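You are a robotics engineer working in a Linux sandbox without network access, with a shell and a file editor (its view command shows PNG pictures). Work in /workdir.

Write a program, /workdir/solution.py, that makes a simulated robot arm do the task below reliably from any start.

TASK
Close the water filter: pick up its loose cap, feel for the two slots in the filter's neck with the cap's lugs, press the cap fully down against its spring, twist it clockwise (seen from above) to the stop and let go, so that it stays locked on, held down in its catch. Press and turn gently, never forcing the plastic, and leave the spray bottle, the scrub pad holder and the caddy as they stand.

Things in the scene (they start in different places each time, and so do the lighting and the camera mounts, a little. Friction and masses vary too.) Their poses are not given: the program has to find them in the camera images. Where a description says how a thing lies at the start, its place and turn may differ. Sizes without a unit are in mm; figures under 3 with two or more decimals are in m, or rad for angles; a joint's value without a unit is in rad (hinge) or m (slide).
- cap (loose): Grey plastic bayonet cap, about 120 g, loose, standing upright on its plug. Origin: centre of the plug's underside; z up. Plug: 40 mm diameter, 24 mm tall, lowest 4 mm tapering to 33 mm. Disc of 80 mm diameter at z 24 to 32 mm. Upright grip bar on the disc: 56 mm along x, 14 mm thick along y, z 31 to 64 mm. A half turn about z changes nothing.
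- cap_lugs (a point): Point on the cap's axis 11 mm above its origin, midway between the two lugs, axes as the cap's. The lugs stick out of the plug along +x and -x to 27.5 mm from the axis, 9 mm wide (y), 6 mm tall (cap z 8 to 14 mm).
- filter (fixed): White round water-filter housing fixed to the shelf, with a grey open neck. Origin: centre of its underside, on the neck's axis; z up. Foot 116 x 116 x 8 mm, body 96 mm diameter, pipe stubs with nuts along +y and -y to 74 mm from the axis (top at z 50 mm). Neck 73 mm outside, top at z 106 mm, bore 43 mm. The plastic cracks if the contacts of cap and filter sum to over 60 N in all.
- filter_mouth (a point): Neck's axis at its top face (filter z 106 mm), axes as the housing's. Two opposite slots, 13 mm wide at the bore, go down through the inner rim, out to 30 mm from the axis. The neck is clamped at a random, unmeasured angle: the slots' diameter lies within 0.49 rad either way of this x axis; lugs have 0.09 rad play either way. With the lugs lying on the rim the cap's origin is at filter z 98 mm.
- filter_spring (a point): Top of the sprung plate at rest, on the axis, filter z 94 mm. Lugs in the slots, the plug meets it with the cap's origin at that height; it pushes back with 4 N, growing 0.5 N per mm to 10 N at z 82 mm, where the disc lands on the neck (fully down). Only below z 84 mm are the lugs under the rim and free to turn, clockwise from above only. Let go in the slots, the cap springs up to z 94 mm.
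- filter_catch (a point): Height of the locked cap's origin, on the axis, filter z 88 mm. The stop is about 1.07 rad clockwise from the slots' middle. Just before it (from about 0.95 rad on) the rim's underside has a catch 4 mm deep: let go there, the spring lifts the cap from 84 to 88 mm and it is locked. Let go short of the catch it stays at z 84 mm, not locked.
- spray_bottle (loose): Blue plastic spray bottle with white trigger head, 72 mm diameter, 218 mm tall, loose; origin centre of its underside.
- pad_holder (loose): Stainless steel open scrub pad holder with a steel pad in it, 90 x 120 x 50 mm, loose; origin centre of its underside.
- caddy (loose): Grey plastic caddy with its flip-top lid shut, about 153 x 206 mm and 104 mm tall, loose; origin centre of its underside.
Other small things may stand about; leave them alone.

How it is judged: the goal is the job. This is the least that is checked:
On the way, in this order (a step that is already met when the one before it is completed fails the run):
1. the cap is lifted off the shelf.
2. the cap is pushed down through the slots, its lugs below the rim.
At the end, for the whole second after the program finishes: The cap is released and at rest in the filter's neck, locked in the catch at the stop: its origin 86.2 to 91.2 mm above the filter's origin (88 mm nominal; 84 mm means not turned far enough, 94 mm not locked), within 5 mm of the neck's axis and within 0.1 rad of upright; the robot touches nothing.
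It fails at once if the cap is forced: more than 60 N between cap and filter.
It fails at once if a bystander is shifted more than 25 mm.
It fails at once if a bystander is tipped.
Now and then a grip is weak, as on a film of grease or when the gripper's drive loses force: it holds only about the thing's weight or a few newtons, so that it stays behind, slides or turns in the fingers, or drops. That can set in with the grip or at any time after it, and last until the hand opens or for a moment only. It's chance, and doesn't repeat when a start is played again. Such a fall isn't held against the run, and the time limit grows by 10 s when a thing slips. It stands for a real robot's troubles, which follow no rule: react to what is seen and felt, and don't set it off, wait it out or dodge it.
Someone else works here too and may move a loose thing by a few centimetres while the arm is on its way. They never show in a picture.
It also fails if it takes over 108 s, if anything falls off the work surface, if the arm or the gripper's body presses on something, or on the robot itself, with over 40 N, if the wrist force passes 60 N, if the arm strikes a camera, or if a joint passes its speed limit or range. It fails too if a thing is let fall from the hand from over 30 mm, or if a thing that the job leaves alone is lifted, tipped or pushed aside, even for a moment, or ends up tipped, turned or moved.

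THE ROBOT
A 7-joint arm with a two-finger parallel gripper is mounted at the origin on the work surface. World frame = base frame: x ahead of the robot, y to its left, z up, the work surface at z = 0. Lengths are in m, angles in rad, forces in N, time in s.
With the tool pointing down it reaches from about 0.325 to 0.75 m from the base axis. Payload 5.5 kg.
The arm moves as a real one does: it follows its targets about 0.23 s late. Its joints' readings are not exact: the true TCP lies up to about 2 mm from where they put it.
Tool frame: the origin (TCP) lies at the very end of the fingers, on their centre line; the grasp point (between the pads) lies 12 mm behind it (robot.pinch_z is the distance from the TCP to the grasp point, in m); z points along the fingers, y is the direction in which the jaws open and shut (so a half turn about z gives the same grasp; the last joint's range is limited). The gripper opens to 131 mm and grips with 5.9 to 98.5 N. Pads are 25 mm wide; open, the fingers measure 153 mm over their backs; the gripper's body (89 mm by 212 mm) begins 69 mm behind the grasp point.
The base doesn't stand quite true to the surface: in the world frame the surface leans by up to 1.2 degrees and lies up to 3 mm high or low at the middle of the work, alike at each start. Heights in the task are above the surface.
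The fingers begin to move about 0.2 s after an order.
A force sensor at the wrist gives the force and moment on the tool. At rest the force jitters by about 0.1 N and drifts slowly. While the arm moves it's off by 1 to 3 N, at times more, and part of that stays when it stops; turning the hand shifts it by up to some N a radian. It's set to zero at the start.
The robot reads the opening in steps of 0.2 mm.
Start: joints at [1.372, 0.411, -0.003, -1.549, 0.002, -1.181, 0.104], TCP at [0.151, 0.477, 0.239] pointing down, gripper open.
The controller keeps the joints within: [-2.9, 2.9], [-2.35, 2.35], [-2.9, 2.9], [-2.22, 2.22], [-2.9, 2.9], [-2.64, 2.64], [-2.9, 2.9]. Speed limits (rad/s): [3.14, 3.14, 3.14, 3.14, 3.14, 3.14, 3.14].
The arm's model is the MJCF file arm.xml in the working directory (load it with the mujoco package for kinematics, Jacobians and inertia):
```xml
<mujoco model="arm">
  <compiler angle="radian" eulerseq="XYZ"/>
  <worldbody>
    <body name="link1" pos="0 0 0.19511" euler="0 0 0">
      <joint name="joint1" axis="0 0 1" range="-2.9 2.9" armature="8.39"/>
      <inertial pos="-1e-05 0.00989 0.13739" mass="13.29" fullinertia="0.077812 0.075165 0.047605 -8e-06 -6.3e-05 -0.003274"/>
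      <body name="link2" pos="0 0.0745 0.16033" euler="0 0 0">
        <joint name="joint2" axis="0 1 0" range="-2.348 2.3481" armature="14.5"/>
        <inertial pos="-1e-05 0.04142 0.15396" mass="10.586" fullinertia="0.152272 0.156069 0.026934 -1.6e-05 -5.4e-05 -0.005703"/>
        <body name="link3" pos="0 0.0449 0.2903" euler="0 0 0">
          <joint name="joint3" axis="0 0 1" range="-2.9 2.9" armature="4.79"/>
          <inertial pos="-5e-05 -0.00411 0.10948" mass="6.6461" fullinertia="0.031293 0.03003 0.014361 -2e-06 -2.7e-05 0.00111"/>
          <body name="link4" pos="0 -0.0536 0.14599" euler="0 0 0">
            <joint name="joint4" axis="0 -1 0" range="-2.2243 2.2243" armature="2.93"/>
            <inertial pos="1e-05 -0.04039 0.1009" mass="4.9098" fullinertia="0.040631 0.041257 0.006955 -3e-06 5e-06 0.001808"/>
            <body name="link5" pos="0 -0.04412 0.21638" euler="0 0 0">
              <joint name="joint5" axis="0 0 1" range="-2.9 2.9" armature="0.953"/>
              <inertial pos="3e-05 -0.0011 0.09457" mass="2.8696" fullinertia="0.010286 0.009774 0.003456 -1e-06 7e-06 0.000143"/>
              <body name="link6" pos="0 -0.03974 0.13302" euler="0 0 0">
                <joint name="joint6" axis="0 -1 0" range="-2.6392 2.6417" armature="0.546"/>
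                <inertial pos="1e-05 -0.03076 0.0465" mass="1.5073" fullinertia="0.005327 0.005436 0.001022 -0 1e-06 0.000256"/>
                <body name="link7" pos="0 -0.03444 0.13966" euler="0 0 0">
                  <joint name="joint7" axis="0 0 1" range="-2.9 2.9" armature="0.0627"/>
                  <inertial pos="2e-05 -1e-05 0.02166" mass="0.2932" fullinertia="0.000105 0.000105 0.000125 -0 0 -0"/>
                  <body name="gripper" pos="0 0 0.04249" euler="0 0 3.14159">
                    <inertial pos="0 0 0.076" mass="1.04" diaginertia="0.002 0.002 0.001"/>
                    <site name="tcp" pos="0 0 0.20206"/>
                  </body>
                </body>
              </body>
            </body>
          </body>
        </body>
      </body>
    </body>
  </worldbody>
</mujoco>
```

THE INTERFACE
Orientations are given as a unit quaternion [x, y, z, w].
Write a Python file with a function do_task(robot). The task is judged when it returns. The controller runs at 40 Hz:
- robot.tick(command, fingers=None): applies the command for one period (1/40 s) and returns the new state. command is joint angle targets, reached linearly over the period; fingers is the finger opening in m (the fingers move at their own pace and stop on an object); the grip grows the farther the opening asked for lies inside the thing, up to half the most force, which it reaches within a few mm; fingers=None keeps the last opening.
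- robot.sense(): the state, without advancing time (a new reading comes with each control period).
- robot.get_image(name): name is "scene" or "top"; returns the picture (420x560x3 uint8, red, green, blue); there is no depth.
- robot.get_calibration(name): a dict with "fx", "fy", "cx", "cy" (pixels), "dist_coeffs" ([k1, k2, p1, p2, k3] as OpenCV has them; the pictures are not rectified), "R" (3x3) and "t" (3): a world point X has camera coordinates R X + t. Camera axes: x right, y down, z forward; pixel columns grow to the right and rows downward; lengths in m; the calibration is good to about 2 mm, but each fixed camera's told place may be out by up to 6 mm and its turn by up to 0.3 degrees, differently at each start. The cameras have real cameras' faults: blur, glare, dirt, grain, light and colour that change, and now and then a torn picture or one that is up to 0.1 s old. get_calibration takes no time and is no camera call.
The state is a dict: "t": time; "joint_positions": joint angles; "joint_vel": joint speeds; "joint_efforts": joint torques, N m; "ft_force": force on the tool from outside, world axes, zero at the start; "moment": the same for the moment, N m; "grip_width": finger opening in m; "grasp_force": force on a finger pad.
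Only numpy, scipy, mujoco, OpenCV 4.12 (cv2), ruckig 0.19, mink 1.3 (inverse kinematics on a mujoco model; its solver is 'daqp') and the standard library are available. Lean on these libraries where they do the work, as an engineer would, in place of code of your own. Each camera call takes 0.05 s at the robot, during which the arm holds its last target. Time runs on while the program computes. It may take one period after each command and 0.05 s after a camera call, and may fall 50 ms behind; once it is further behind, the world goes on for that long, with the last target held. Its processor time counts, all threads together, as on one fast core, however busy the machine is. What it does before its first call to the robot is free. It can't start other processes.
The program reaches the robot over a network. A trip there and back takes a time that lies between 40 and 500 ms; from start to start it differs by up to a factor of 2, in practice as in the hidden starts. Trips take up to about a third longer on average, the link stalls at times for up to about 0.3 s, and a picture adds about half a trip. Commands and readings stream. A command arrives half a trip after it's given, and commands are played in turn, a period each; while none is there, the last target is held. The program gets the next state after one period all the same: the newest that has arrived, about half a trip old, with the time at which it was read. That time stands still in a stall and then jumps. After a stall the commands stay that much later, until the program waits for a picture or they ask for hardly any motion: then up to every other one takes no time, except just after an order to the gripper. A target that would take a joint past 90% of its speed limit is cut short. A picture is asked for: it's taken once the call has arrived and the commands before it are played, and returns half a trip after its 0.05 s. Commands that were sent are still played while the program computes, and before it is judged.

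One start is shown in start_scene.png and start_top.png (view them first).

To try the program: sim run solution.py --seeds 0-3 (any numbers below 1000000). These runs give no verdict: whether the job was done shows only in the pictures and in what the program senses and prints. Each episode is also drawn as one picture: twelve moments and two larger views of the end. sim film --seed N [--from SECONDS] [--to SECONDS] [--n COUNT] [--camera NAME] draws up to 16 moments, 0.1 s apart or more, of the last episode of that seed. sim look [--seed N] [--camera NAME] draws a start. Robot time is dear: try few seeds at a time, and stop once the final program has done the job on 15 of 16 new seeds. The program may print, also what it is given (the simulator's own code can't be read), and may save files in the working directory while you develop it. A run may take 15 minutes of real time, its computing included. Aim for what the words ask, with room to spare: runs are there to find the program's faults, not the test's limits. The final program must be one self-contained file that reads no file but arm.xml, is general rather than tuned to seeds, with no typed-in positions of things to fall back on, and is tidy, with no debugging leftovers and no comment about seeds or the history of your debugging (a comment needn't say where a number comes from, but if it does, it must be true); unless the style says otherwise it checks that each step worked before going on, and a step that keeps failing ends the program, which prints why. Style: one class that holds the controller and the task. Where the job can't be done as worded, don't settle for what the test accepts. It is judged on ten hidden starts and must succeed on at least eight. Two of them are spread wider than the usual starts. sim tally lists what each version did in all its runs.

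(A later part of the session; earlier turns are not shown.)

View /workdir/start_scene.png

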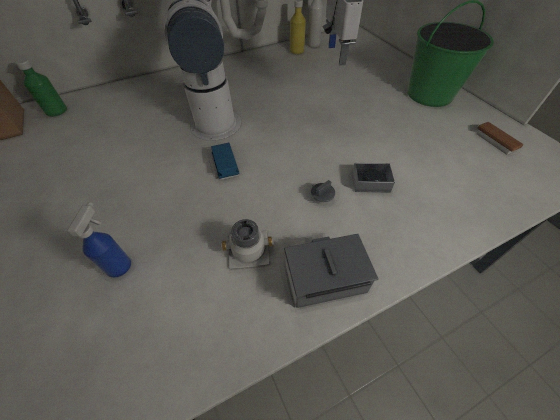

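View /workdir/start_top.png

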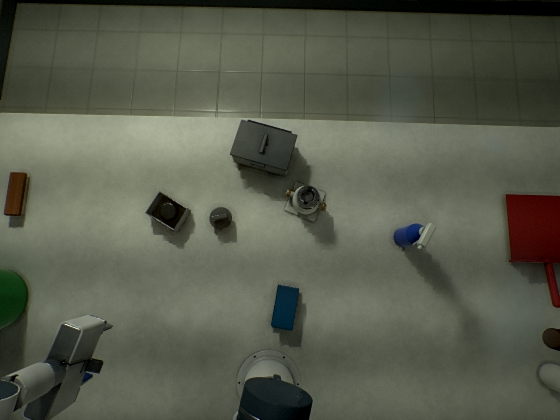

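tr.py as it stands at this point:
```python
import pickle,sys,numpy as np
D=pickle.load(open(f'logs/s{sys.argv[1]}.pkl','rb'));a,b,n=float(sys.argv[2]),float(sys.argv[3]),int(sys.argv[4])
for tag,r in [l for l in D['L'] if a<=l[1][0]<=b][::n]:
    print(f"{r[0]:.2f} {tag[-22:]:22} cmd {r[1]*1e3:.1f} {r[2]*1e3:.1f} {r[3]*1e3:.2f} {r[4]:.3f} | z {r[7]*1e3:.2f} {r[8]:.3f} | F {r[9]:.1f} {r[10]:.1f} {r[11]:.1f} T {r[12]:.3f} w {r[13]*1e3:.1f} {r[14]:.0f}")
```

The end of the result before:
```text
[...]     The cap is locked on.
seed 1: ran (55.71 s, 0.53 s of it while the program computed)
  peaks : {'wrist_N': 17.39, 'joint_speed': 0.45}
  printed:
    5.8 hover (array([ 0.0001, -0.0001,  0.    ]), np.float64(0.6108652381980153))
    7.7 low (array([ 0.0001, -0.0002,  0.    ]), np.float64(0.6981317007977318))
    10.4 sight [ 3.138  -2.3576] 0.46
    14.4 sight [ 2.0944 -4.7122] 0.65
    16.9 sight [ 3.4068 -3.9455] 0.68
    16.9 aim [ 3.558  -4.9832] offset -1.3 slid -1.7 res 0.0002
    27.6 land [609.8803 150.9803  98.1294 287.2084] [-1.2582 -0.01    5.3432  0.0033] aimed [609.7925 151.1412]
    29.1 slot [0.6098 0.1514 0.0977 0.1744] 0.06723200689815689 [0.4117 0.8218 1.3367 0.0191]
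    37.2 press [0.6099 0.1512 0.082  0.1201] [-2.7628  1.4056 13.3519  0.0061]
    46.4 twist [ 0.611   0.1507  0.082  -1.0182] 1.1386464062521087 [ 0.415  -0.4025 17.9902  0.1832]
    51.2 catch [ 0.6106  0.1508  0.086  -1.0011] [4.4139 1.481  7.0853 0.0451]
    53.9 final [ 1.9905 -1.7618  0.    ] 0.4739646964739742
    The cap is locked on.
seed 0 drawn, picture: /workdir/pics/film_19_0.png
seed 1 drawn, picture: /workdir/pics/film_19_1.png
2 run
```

View /workdir/pics/film_19_1.png

```bash
cd /workdir; python tr.py 1 26.8 54 9
```

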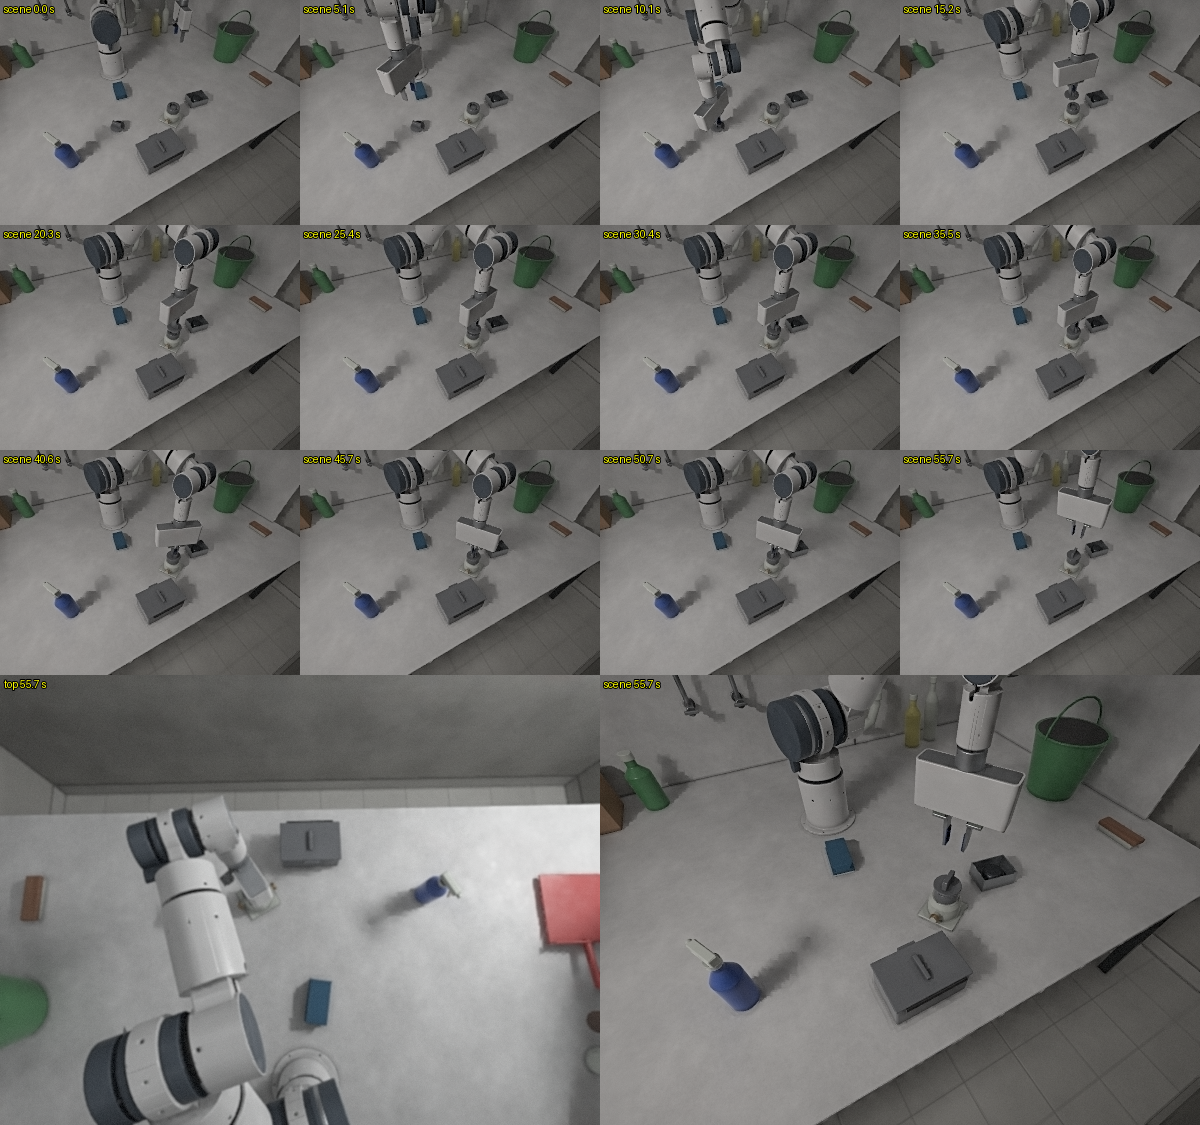

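```text
26.80 p_into_slots/land/feel cmd 611.0 151.5 133.90 0.287 | z 134.28 0.287 | F 0.1 -0.2 0.3 T -0.000 w 13.8 49
27.04 p_into_slots/land/feel cmd 611.0 151.5 133.68 0.287 | z 134.16 0.287 | F -0.1 -0.1 1.3 T -0.004 w 13.8 49
27.25 p_into_slots/land/wait cmd 611.0 151.5 134.13 0.287 | z 134.11 0.287 | F -0.7 -0.0 3.4 T -0.000 w 13.8 49
27.49 p_into_slots/land/wait cmd 611.0 151.5 134.13 0.287 | z 134.08 0.287 | F -1.4 0.1 5.3 T 0.000 w 13.8 49
27.72 _slots/find_slots/feel cmd 611.0 151.5 134.13 0.277 | z 134.07 0.287 | F -1.3 0.1 5.4 T -0.003 w 13.8 49
27.94 _slots/find_slots/feel cmd 611.0 151.5 134.13 0.255 | z 134.07 0.287 | F -1.2 -0.2 5.5 T 0.010 w 13.8 49
28.14 _slots/find_slots/feel cmd 611.0 151.4 134.13 0.232 | z 134.07 0.271 | F 0.3 -0.2 4.9 T 0.031 w 13.8 49
28.35 _slots/find_slots/feel cmd 611.0 151.4 134.13 0.210 | z 134.05 0.250 | F 0.6 -0.4 4.3 T 0.021 w 13.8 49
28.62 _slots/find_slots/feel cmd 611.0 151.4 134.13 0.187 | z 134.01 0.223 | F 0.0 -0.2 3.7 T 0.026 w 13.8 49
28.84 _slots/find_slots/feel cmd 611.0 151.3 134.13 0.165 | z 133.94 0.202 | F 0.2 0.1 2.9 T 0.019 w 13.8 49
29.06 _slots/find_slots/feel cmd 611.0 151.3 134.13 0.142 | z 133.86 0.180 | F 0.3 0.8 1.9 T 0.018 w 13.8 49
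29.30 _slots/find_slots/feel cmd 611.0 151.3 134.13 0.129 | z 133.76 0.156 | F -0.1 0.2 0.6 T 0.004 w 13.8 49
29.52 _slots/find_slots/feel cmd 611.0 151.3 133.78 0.120 | z 133.72 0.149 | F -0.1 -0.1 0.3 T 0.003 w 13.8 49
29.74 _slots/find_slots/feel cmd 611.0 151.3 133.33 0.120 | z 133.73 0.127 | F -0.0 -0.2 0.4 T -0.006 w 13.8 49
29.97 _slots/find_slots/feel cmd 611.0 151.3 132.88 0.120 | z 133.73 0.122 | F -0.0 -0.1 0.3 T -0.003 w 13.8 49
30.19 _slots/find_slots/feel cmd 611.0 151.3 132.43 0.120 | z 133.71 0.121 | F -0.2 -0.2 0.3 T -0.004 w 13.8 49
30.42 _slots/find_slots/feel cmd 611.0 151.3 131.98 0.120 | z 133.09 0.121 | F 0.1 0.4 0.3 T 0.008 w 13.8 49
30.64 _slots/find_slots/feel cmd 611.0 151.3 131.53 0.120 | z 132.24 0.121 | F 0.2 0.4 0.4 T 0.008 w 13.8 49
30.87 _slots/find_slots/feel cmd 611.0 151.3 131.08 0.120 | z 131.79 0.121 | F 0.2 0.2 0.3 T 0.009 w 13.8 49
31.09 _slots/find_slots/feel cmd 611.0 151.3 130.63 0.120 | z 131.32 0.121 | F 0.3 0.2 0.2 T 0.008 w 13.8 49
31.31 _slots/find_slots/feel cmd 611.0 151.3 130.18 0.120 | z 130.87 0.120 | F 0.1 -0.0 0.3 T -0.002 w 13.8 49
31.54 _slots/find_slots/feel cmd 611.0 151.3 129.73 0.120 | z 130.40 0.121 | F 0.1 -0.1 0.4 T -0.004 w 13.8 49
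31.77 _slots/find_slots/feel cmd 611.0 151.3 129.28 0.120 | z 130.19 0.120 | F -0.6 -0.1 2.5 T 0.003 w 13.8 49
31.98 _slots/find_slots/feel cmd 611.0 151.3 128.83 0.120 | z 129.85 0.120 | F -1.0 0.3 4.1 T 0.010 w 13.8 49
32.20 _slots/find_slots/feel cmd 611.0 151.3 128.38 0.120 | z 129.26 0.120 | F -0.9 0.0 4.5 T 0.001 w 13.8 49
32.44 st/lock_cap/press/feel cmd 611.0 151.3 127.73 0.120 | z 128.74 0.120 | F -0.8 0.3 4.8 T 0.006 w 13.8 49
32.65 st/lock_cap/press/feel cmd 611.0 151.3 126.83 0.120 | z 128.24 0.120 | F -0.8 0.2 5.1 T 0.001 w 13.8 49
32.89 st/lock_cap/press/feel cmd 611.0 151.3 125.93 0.120 | z 127.45 0.120 | F -0.7 0.3 5.8 T 0.001 w 13.8 49
33.12 st/lock_cap/press/feel cmd 611.0 151.3 125.03 0.120 | z 126.58 0.120 | F -0.9 0.2 5.9 T -0.001 w 13.8 49
33.33 st/lock_cap/press/feel cmd 611.0 151.3 124.13 0.120 | z 125.77 0.120 | F -0.5 0.3 6.7 T -0.002 w 13.8 49
33.57 st/lock_cap/press/feel cmd 611.0 151.3 123.23 0.120 | z 124.78 0.120 | F -1.1 1.4 6.9 T 0.001 w 13.8 49
33.79 st/lock_cap/press/feel cmd 611.0 151.3 122.33 0.120 | z 123.94 0.120 | F -0.6 1.1 7.1 T 0.002 w 13.8 49
34.02 st/lock_cap/press/feel cmd 611.0 151.3 121.43 0.120 | z 123.08 0.120 | F -0.8 0.9 7.5 T 0.004 w 13.8 49
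34.24 st/lock_cap/press/feel cmd 611.0 151.3 120.53 0.120 | z 122.23 0.120 | F -1.1 1.1 8.1 T 0.009 w 13.8 49
34.45 st/lock_cap/press/feel cmd 611.0 151.3 119.63 0.120 | z 121.46 0.120 | F -1.2 1.2 8.5 T 0.006 w 13.8 49
34.68 st/lock_cap/press/feel cmd 611.0 151.3 119.05 0.120 | z 120.56 0.120 | F -1.4 1.1 9.2 T 0.009 w 13.8 49
34.92 st/lock_cap/press/feel cmd 611.0 151.3 118.87 0.120 | z 119.74 0.120 | F -1.2 1.1 9.3 T 0.008 w 13.8 49
35.14 st/lock_cap/press/feel cmd 611.0 151.3 118.69 0.120 | z 119.39 0.120 | F -1.3 1.2 9.7 T 0.011 w 13.8 49
35.36 st/lock_cap/press/feel cmd 611.0 151.3 118.51 0.120 | z 119.20 0.120 | F -1.4 1.3 9.7 T 0.007 w 13.8 49
35.59 st/lock_cap/press/feel cmd 611.0 151.3 118.33 0.120 | z 119.03 0.120 | F -1.7 1.3 9.8 T 0.008 w 13.8 49
35.82 st/lock_cap/press/feel cmd 611.0 151.3 118.15 0.120 | z 118.86 0.120 | F -1.7 1.2 10.0 T 0.007 w 13.8 49
36.02 st/lock_cap/press/feel cmd 611.0 151.3 117.97 0.120 | z 118.69 0.120 | F -1.7 1.4 10.2 T 0.009 w 13.8 49
36.27 st/lock_cap/press/feel cmd 611.0 151.3 117.79 0.120 | z 118.50 0.120 | F -1.8 1.4 10.2 T 0.012 w 13.8 49
36.49 st/lock_cap/press/feel cmd 611.0 151.3 117.61 0.120 | z 118.34 0.120 | F -1.9 1.3 10.3 T 0.011 w 13.8 49
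36.72 st/lock_cap/press/feel cmd 611.0 151.3 117.43 0.120 | z 118.16 0.120 | F -1.8 1.3 10.3 T 0.011 w 13.8 49
36.92 st/lock_cap/press/feel cmd 611.0 151.3 117.25 0.120 | z 118.15 0.120 | F -2.2 1.3 11.6 T 0.011 w 13.8 49
37.15 st/lock_cap/press/feel cmd 611.0 151.3 117.07 0.120 | z 118.13 0.120 | F -2.6 1.4 13.0 T 0.012 w 13.8 49
37.39 st/lock_cap/press/wait cmd 611.0 151.3 118.12 0.120 | z 118.11 0.120 | F -3.2 1.5 14.4 T 0.004 w 13.8 49
37.62 st/lock_cap/press/wait cmd 611.0 151.3 118.12 0.120 | z 118.11 0.120 | F -3.1 1.5 14.4 T 0.008 w 13.8 49
37.81 st/lock_cap/twist/feel cmd 611.0 151.3 118.12 0.093 | z 118.15 0.120 | F -3.0 1.5 14.6 T 0.007 w 13.8 49
38.07 st/lock_cap/twist/feel cmd 611.0 151.2 118.12 0.066 | z 118.12 0.107 | F -1.7 1.1 12.8 T 0.050 w 13.8 49
38.29 st/lock_cap/twist/feel cmd 611.1 151.2 118.12 0.039 | z 118.15 0.083 | F -0.1 -0.2 12.3 T 0.050 w 13.8 49
38.52 st/lock_cap/twist/feel cmd 611.1 151.2 118.12 0.012 | z 118.15 0.057 | F -0.4 -0.4 12.4 T 0.046 w 13.8 49
38.74 st/lock_cap/twist/feel cmd 611.1 151.1 118.12 -0.015 | z 118.15 0.031 | F -0.7 -0.5 12.7 T 0.057 w 13.8 49
38.92 st/lock_cap/twist/feel cmd 611.1 151.1 118.12 -0.042 | z 118.17 0.010 | F -0.8 -0.7 12.3 T 0.058 w 13.8 49
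39.17 st/lock_cap/twist/feel cmd 611.0 151.1 118.12 -0.069 | z 118.16 -0.019 | F -0.7 -0.6 12.5 T 0.055 w 13.8 49
39.40 st/lock_cap/twist/feel cmd 611.0 151.0 118.12 -0.123 | z 118.15 -0.030 | F -0.8 -0.5 12.4 T 0.052 w 13.8 49
39.64 st/lock_cap/twist/feel cmd 611.0 150.9 118.12 -0.202 | z 118.18 -0.052 | F -0.4 -0.8 12.6 T 0.056 w 13.8 49
39.85 st/lock_cap/twist/feel cmd 611.0 150.8 118.12 -0.281 | z 118.15 -0.084 | F -1.4 -0.2 12.2 T 0.051 w 13.8 49
40.07 st/lock_cap/twist/feel cmd 611.0 150.7 118.12 -0.360 | z 118.15 -0.147 | F -0.7 -1.3 12.0 T 0.046 w 13.8 49
40.33 st/lock_cap/twist/feel cmd 610.9 150.6 118.12 -0.438 | z 118.15 -0.235 | F -0.6 -0.4 12.2 T 0.052 w 13.8 49
40.53 st/lock_cap/twist/feel cmd 610.9 150.5 118.12 -0.517 | z 118.16 -0.307 | F -0.7 -0.4 12.0 T 0.049 w 13.8 49
40.76 st/lock_cap/twist/feel cmd 610.8 150.4 118.12 -0.596 | z 118.15 -0.386 | F -0.6 -0.4 12.1 T 0.049 w 13.8 49
40.99 st/lock_cap/twist/feel cmd 610.8 150.4 118.12 -0.675 | z 118.17 -0.468 | F -0.4 -0.7 12.8 T 0.046 w 13.8 49
41.20 st/lock_cap/twist/feel cmd 610.7 150.3 118.12 -0.753 | z 118.14 -0.541 | F -0.1 -0.9 13.1 T 0.048 w 13.8 49
41.43 st/lock_cap/twist/feel cmd 610.6 150.2 118.12 -0.832 | z 118.12 -0.622 | F -1.5 -0.9 15.3 T 0.056 w 13.8 49
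41.66 st/lock_cap/twist/feel cmd 610.6 150.2 118.12 -0.857 | z 118.12 -0.701 | F -1.2 -0.7 14.8 T 0.068 w 13.8 49
41.88 st/lock_cap/twist/feel cmd 610.6 150.2 118.12 -0.866 | z 118.10 -0.780 | F -1.0 -1.2 16.2 T 0.068 w 13.8 49
42.11 st/lock_cap/twist/feel cmd 610.6 150.2 118.12 -0.875 | z 118.10 -0.837 | F -1.1 -0.8 17.3 T 0.074 w 13.8 49
42.34 st/lock_cap/twist/feel cmd 610.6 150.2 118.12 -0.884 | z 118.11 -0.858 | F -0.7 -0.7 17.6 T 0.069 w 13.8 49
42.57 st/lock_cap/twist/feel cmd 610.6 150.2 118.12 -0.893 | z 118.11 -0.868 | F -1.0 -0.2 17.5 T 0.070 w 13.8 49
42.79 st/lock_cap/twist/feel cmd 610.6 150.2 118.12 -0.902 | z 118.10 -0.878 | F -1.1 -0.8 17.1 T 0.066 w 13.8 49
43.01 st/lock_cap/twist/feel cmd 610.6 150.1 118.12 -0.911 | z 118.11 -0.886 | F -1.2 -0.8 17.3 T 0.064 w 13.8 49
43.22 st/lock_cap/twist/feel cmd 610.6 150.1 118.12 -0.920 | z 118.12 -0.895 | F -1.2 -0.3 17.5 T 0.068 w 13.8 49
43.46 st/lock_cap/twist/feel cmd 610.5 150.1 118.12 -0.929 | z 118.11 -0.904 | F -1.1 -0.3 17.6 T 0.078 w 13.8 49
43.68 st/lock_cap/twist/feel cmd 610.5 150.1 118.12 -0.938 | z 118.11 -0.913 | F -0.6 -0.7 17.6 T 0.076 w 13.8 49
43.92 st/lock_cap/twist/feel cmd 610.5 150.1 118.12 -0.947 | z 118.11 -0.923 | F -0.4 -0.9 18.0 T 0.081 w 13.8 49
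44.14 st/lock_cap/twist/feel cmd 610.5 150.1 118.12 -0.956 | z 118.11 -0.932 | F -0.7 -0.8 18.2 T 0.075 w 13.8 49
44.35 st/lock_cap/twist/feel cmd 610.5 150.1 118.12 -0.965 | z 118.11 -0.940 | F -0.7 -0.6 18.0 T 0.072 w 13.8 49
44.58 st/lock_cap/twist/feel cmd 610.5 150.1 118.12 -0.974 | z 118.10 -0.949 | F -0.6 -0.8 18.1 T 0.073 w 13.8 49
44.82 st/lock_cap/twist/feel cmd 610.5 150.1 118.12 -0.983 | z 118.12 -0.959 | F -0.6 -0.7 17.8 T 0.077 w 13.8 49
45.02 st/lock_cap/twist/feel cmd 610.5 150.1 118.12 -0.992 | z 118.11 -0.967 | F -0.5 -0.8 18.3 T 0.077 w 13.8 49
45.26 st/lock_cap/twist/feel cmd 610.5 150.1 118.12 -1.001 | z 118.10 -0.976 | F -0.8 -0.7 18.6 T 0.080 w 13.8 49
45.49 st/lock_cap/twist/feel cmd 610.5 150.1 118.12 -1.010 | z 118.10 -0.985 | F -0.7 -0.5 19.1 T 0.127 w 13.8 49
45.72 st/lock_cap/twist/feel cmd 610.5 150.1 118.12 -1.019 | z 118.10 -0.994 | F -0.4 -0.9 18.5 T 0.140 w 13.8 49
45.95 st/lock_cap/twist/feel cmd 610.4 150.1 118.12 -1.028 | z 118.08 -1.003 | F -0.4 -0.7 18.6 T 0.158 w 13.8 49
46.17 st/lock_cap/twist/feel cmd 610.4 150.1 118.12 -1.037 | z 118.09 -1.012 | F 0.1 -0.4 17.6 T 0.167 w 13.8 49
46.40 st/lock_cap/twist/feel cmd 610.5 150.1 118.12 -1.013 | z 118.13 -1.021 | F 0.5 -0.4 17.7 T 0.196 w 13.8 49
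46.62 st/lock_cap/twist/wait cmd 610.5 150.1 118.12 -0.998 | z 118.11 -1.028 | F 0.8 -0.6 17.4 T 0.319 w 13.8 49
46.84 p/ease_into_catch/feel cmd 610.5 150.1 118.42 -0.998 | z 118.11 -1.033 | F 1.4 -0.4 17.4 T 0.394 w 13.8 49
47.08 p/ease_into_catch/feel cmd 610.5 150.1 119.32 -0.998 | z 118.11 -1.010 | F 1.2 0.5 17.6 T -0.080 w 13.8 49
47.29 p/ease_into_catch/feel cmd 610.5 150.1 120.22 -0.998 | z 118.10 -1.004 | F 1.1 0.3 17.5 T -0.110 w 13.8 49
47.52 p/ease_into_catch/feel cmd 610.5 150.1 121.12 -0.998 | z 118.12 -1.003 | F 1.1 0.3 17.5 T -0.120 w 13.8 49
47.74 p/ease_into_catch/feel cmd 610.5 150.1 122.02 -0.998 | z 118.11 -1.003 | F 1.2 0.3 17.4 T -0.116 w 13.8 49
47.97 p/ease_into_catch/feel cmd 610.5 150.1 122.52 -0.998 | z 118.12 -1.002 | F 2.8 0.6 16.1 T -0.090 w 13.8 49
48.18 p/ease_into_catch/feel cmd 610.5 150.1 122.97 -0.998 | z 118.16 -1.002 | F 4.6 0.8 15.2 T -0.043 w 13.8 49
48.41 p/ease_into_catch/feel cmd 610.5 150.1 123.42 -0.998 | z 118.18 -1.002 | F 5.7 1.2 14.3 T -0.031 w 13.8 49
48.64 p/ease_into_catch/feel cmd 610.5 150.1 123.87 -0.998 | z 118.18 -1.002 | F 6.5 1.2 13.4 T 0.002 w 13.8 49
48.86 p/ease_into_catch/feel cmd 610.7 150.1 124.32 -0.998 | z 118.26 -1.001 | F 7.4 1.3 9.1 T 0.059 w 13.8 49
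49.09 p/ease_into_catch/feel cmd 611.0 150.2 124.77 -0.998 | z 118.60 -1.001 | F 7.1 1.0 8.7 T 0.068 w 13.8 49
49.32 p/ease_into_catch/feel cmd 611.3 150.2 125.22 -0.998 | z 118.99 -1.001 | F 6.7 1.1 8.3 T 0.062 w 13.8 49
49.54 p/ease_into_catch/feel cmd 611.5 150.2 125.67 -0.998 | z 119.42 -1.001 | F 6.2 0.6 8.0 T 0.058 w 13.8 49
49.76 p/ease_into_catch/feel cmd 611.7 150.3 126.12 -0.998 | z 119.80 -1.001 | F 5.7 0.4 8.2 T 0.054 w 13.8 49
49.99 p/ease_into_catch/feel cmd 611.8 150.3 126.57 -0.998 | z 120.22 -1.001 | F 5.2 0.4 8.1 T 0.047 w 13.8 49
50.22 p/ease_into_catch/feel cmd 611.9 150.3 127.02 -0.998 | z 120.52 -1.001 | F 4.6 1.0 7.8 T 0.043 w 13.8 49
50.42 p/ease_into_catch/feel cmd 612.0 150.3 127.47 -0.998 | z 120.80 -1.001 | F 4.4 1.1 8.1 T 0.045 w 13.8 49
50.67 p/ease_into_catch/feel cmd 612.0 150.3 127.92 -0.998 | z 121.07 -1.001 | F 4.4 1.1 8.0 T 0.042 w 13.8 49
50.88 p/ease_into_catch/feel cmd 612.1 150.3 128.37 -0.998 | z 121.29 -1.001 | F 4.7 1.1 7.9 T 0.044 w 13.8 49
51.12 p/ease_into_catch/feel cmd 612.2 150.4 128.82 -0.998 | z 122.01 -1.001 | F 4.4 1.4 7.3 T 0.048 w 13.8 49
51.33 draw/open_fingers/wait cmd 612.2 150.4 122.13 -0.998 | z 122.38 -1.001 | F 4.2 1.3 7.0 T 0.047 w 13.8 49
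51.57 draw/open_fingers/wait cmd 612.2 150.4 122.13 -0.998 | z 122.39 -1.001 | F 1.4 0.8 8.5 T 0.038 w 13.8 49
51.79 aw/move_to_height/move cmd 612.2 150.4 122.15 -0.998 | z 121.42 -1.000 | F 0.2 0.3 2.1 T -0.022 w 38.9 0
52.02 aw/move_to_height/move cmd 612.2 150.4 130.84 -0.998 | z 121.26 -0.999 | F -0.2 -0.2 1.4 T -0.023 w 40.0 0
52.24 aw/move_to_height/move cmd 612.2 150.4 148.82 -0.998 | z 121.57 -0.999 | F 0.7 -0.0 1.5 T -0.017 w 40.0 0
52.47 aw/move_to_height/move cmd 612.2 150.4 161.76 -0.998 | z 137.24 -0.999 | F -0.5 0.6 1.7 T -0.021 w 40.0 0
52.69 aw/move_to_height/move cmd 612.2 150.4 163.44 -0.998 | z 154.57 -0.998 | F -0.2 -0.4 2.3 T -0.026 w 40.0 0
52.92 aw/move_to_height/move cmd 612.2 150.4 187.04 -0.998 | z 161.09 -0.998 | F -0.3 0.2 1.7 T -0.022 w 40.0 0
53.15 aw/move_to_height/move cmd 612.2 150.4 231.81 -0.998 | z 173.88 -0.998 | F 0.1 0.7 0.8 T -0.024 w 40.0 0
53.37 aw/move_to_height/move cmd 612.2 150.4 258.05 -0.998 | z 208.00 -0.997 | F -0.3 -0.6 1.6 T -0.020 w 40.0 0
53.59 withdraw/settle/wait   cmd 612.2 150.4 260.00 -0.998 | z 244.54 -0.997 | F 0.2 -0.1 2.1 T -0.025 w 40.0 0
53.78 withdraw/settle/wait   cmd 612.2 150.4 260.00 -0.998 | z 256.40 -0.997 | F -0.3 -0.2 1.8 T -0.021 w 40.0 0
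```

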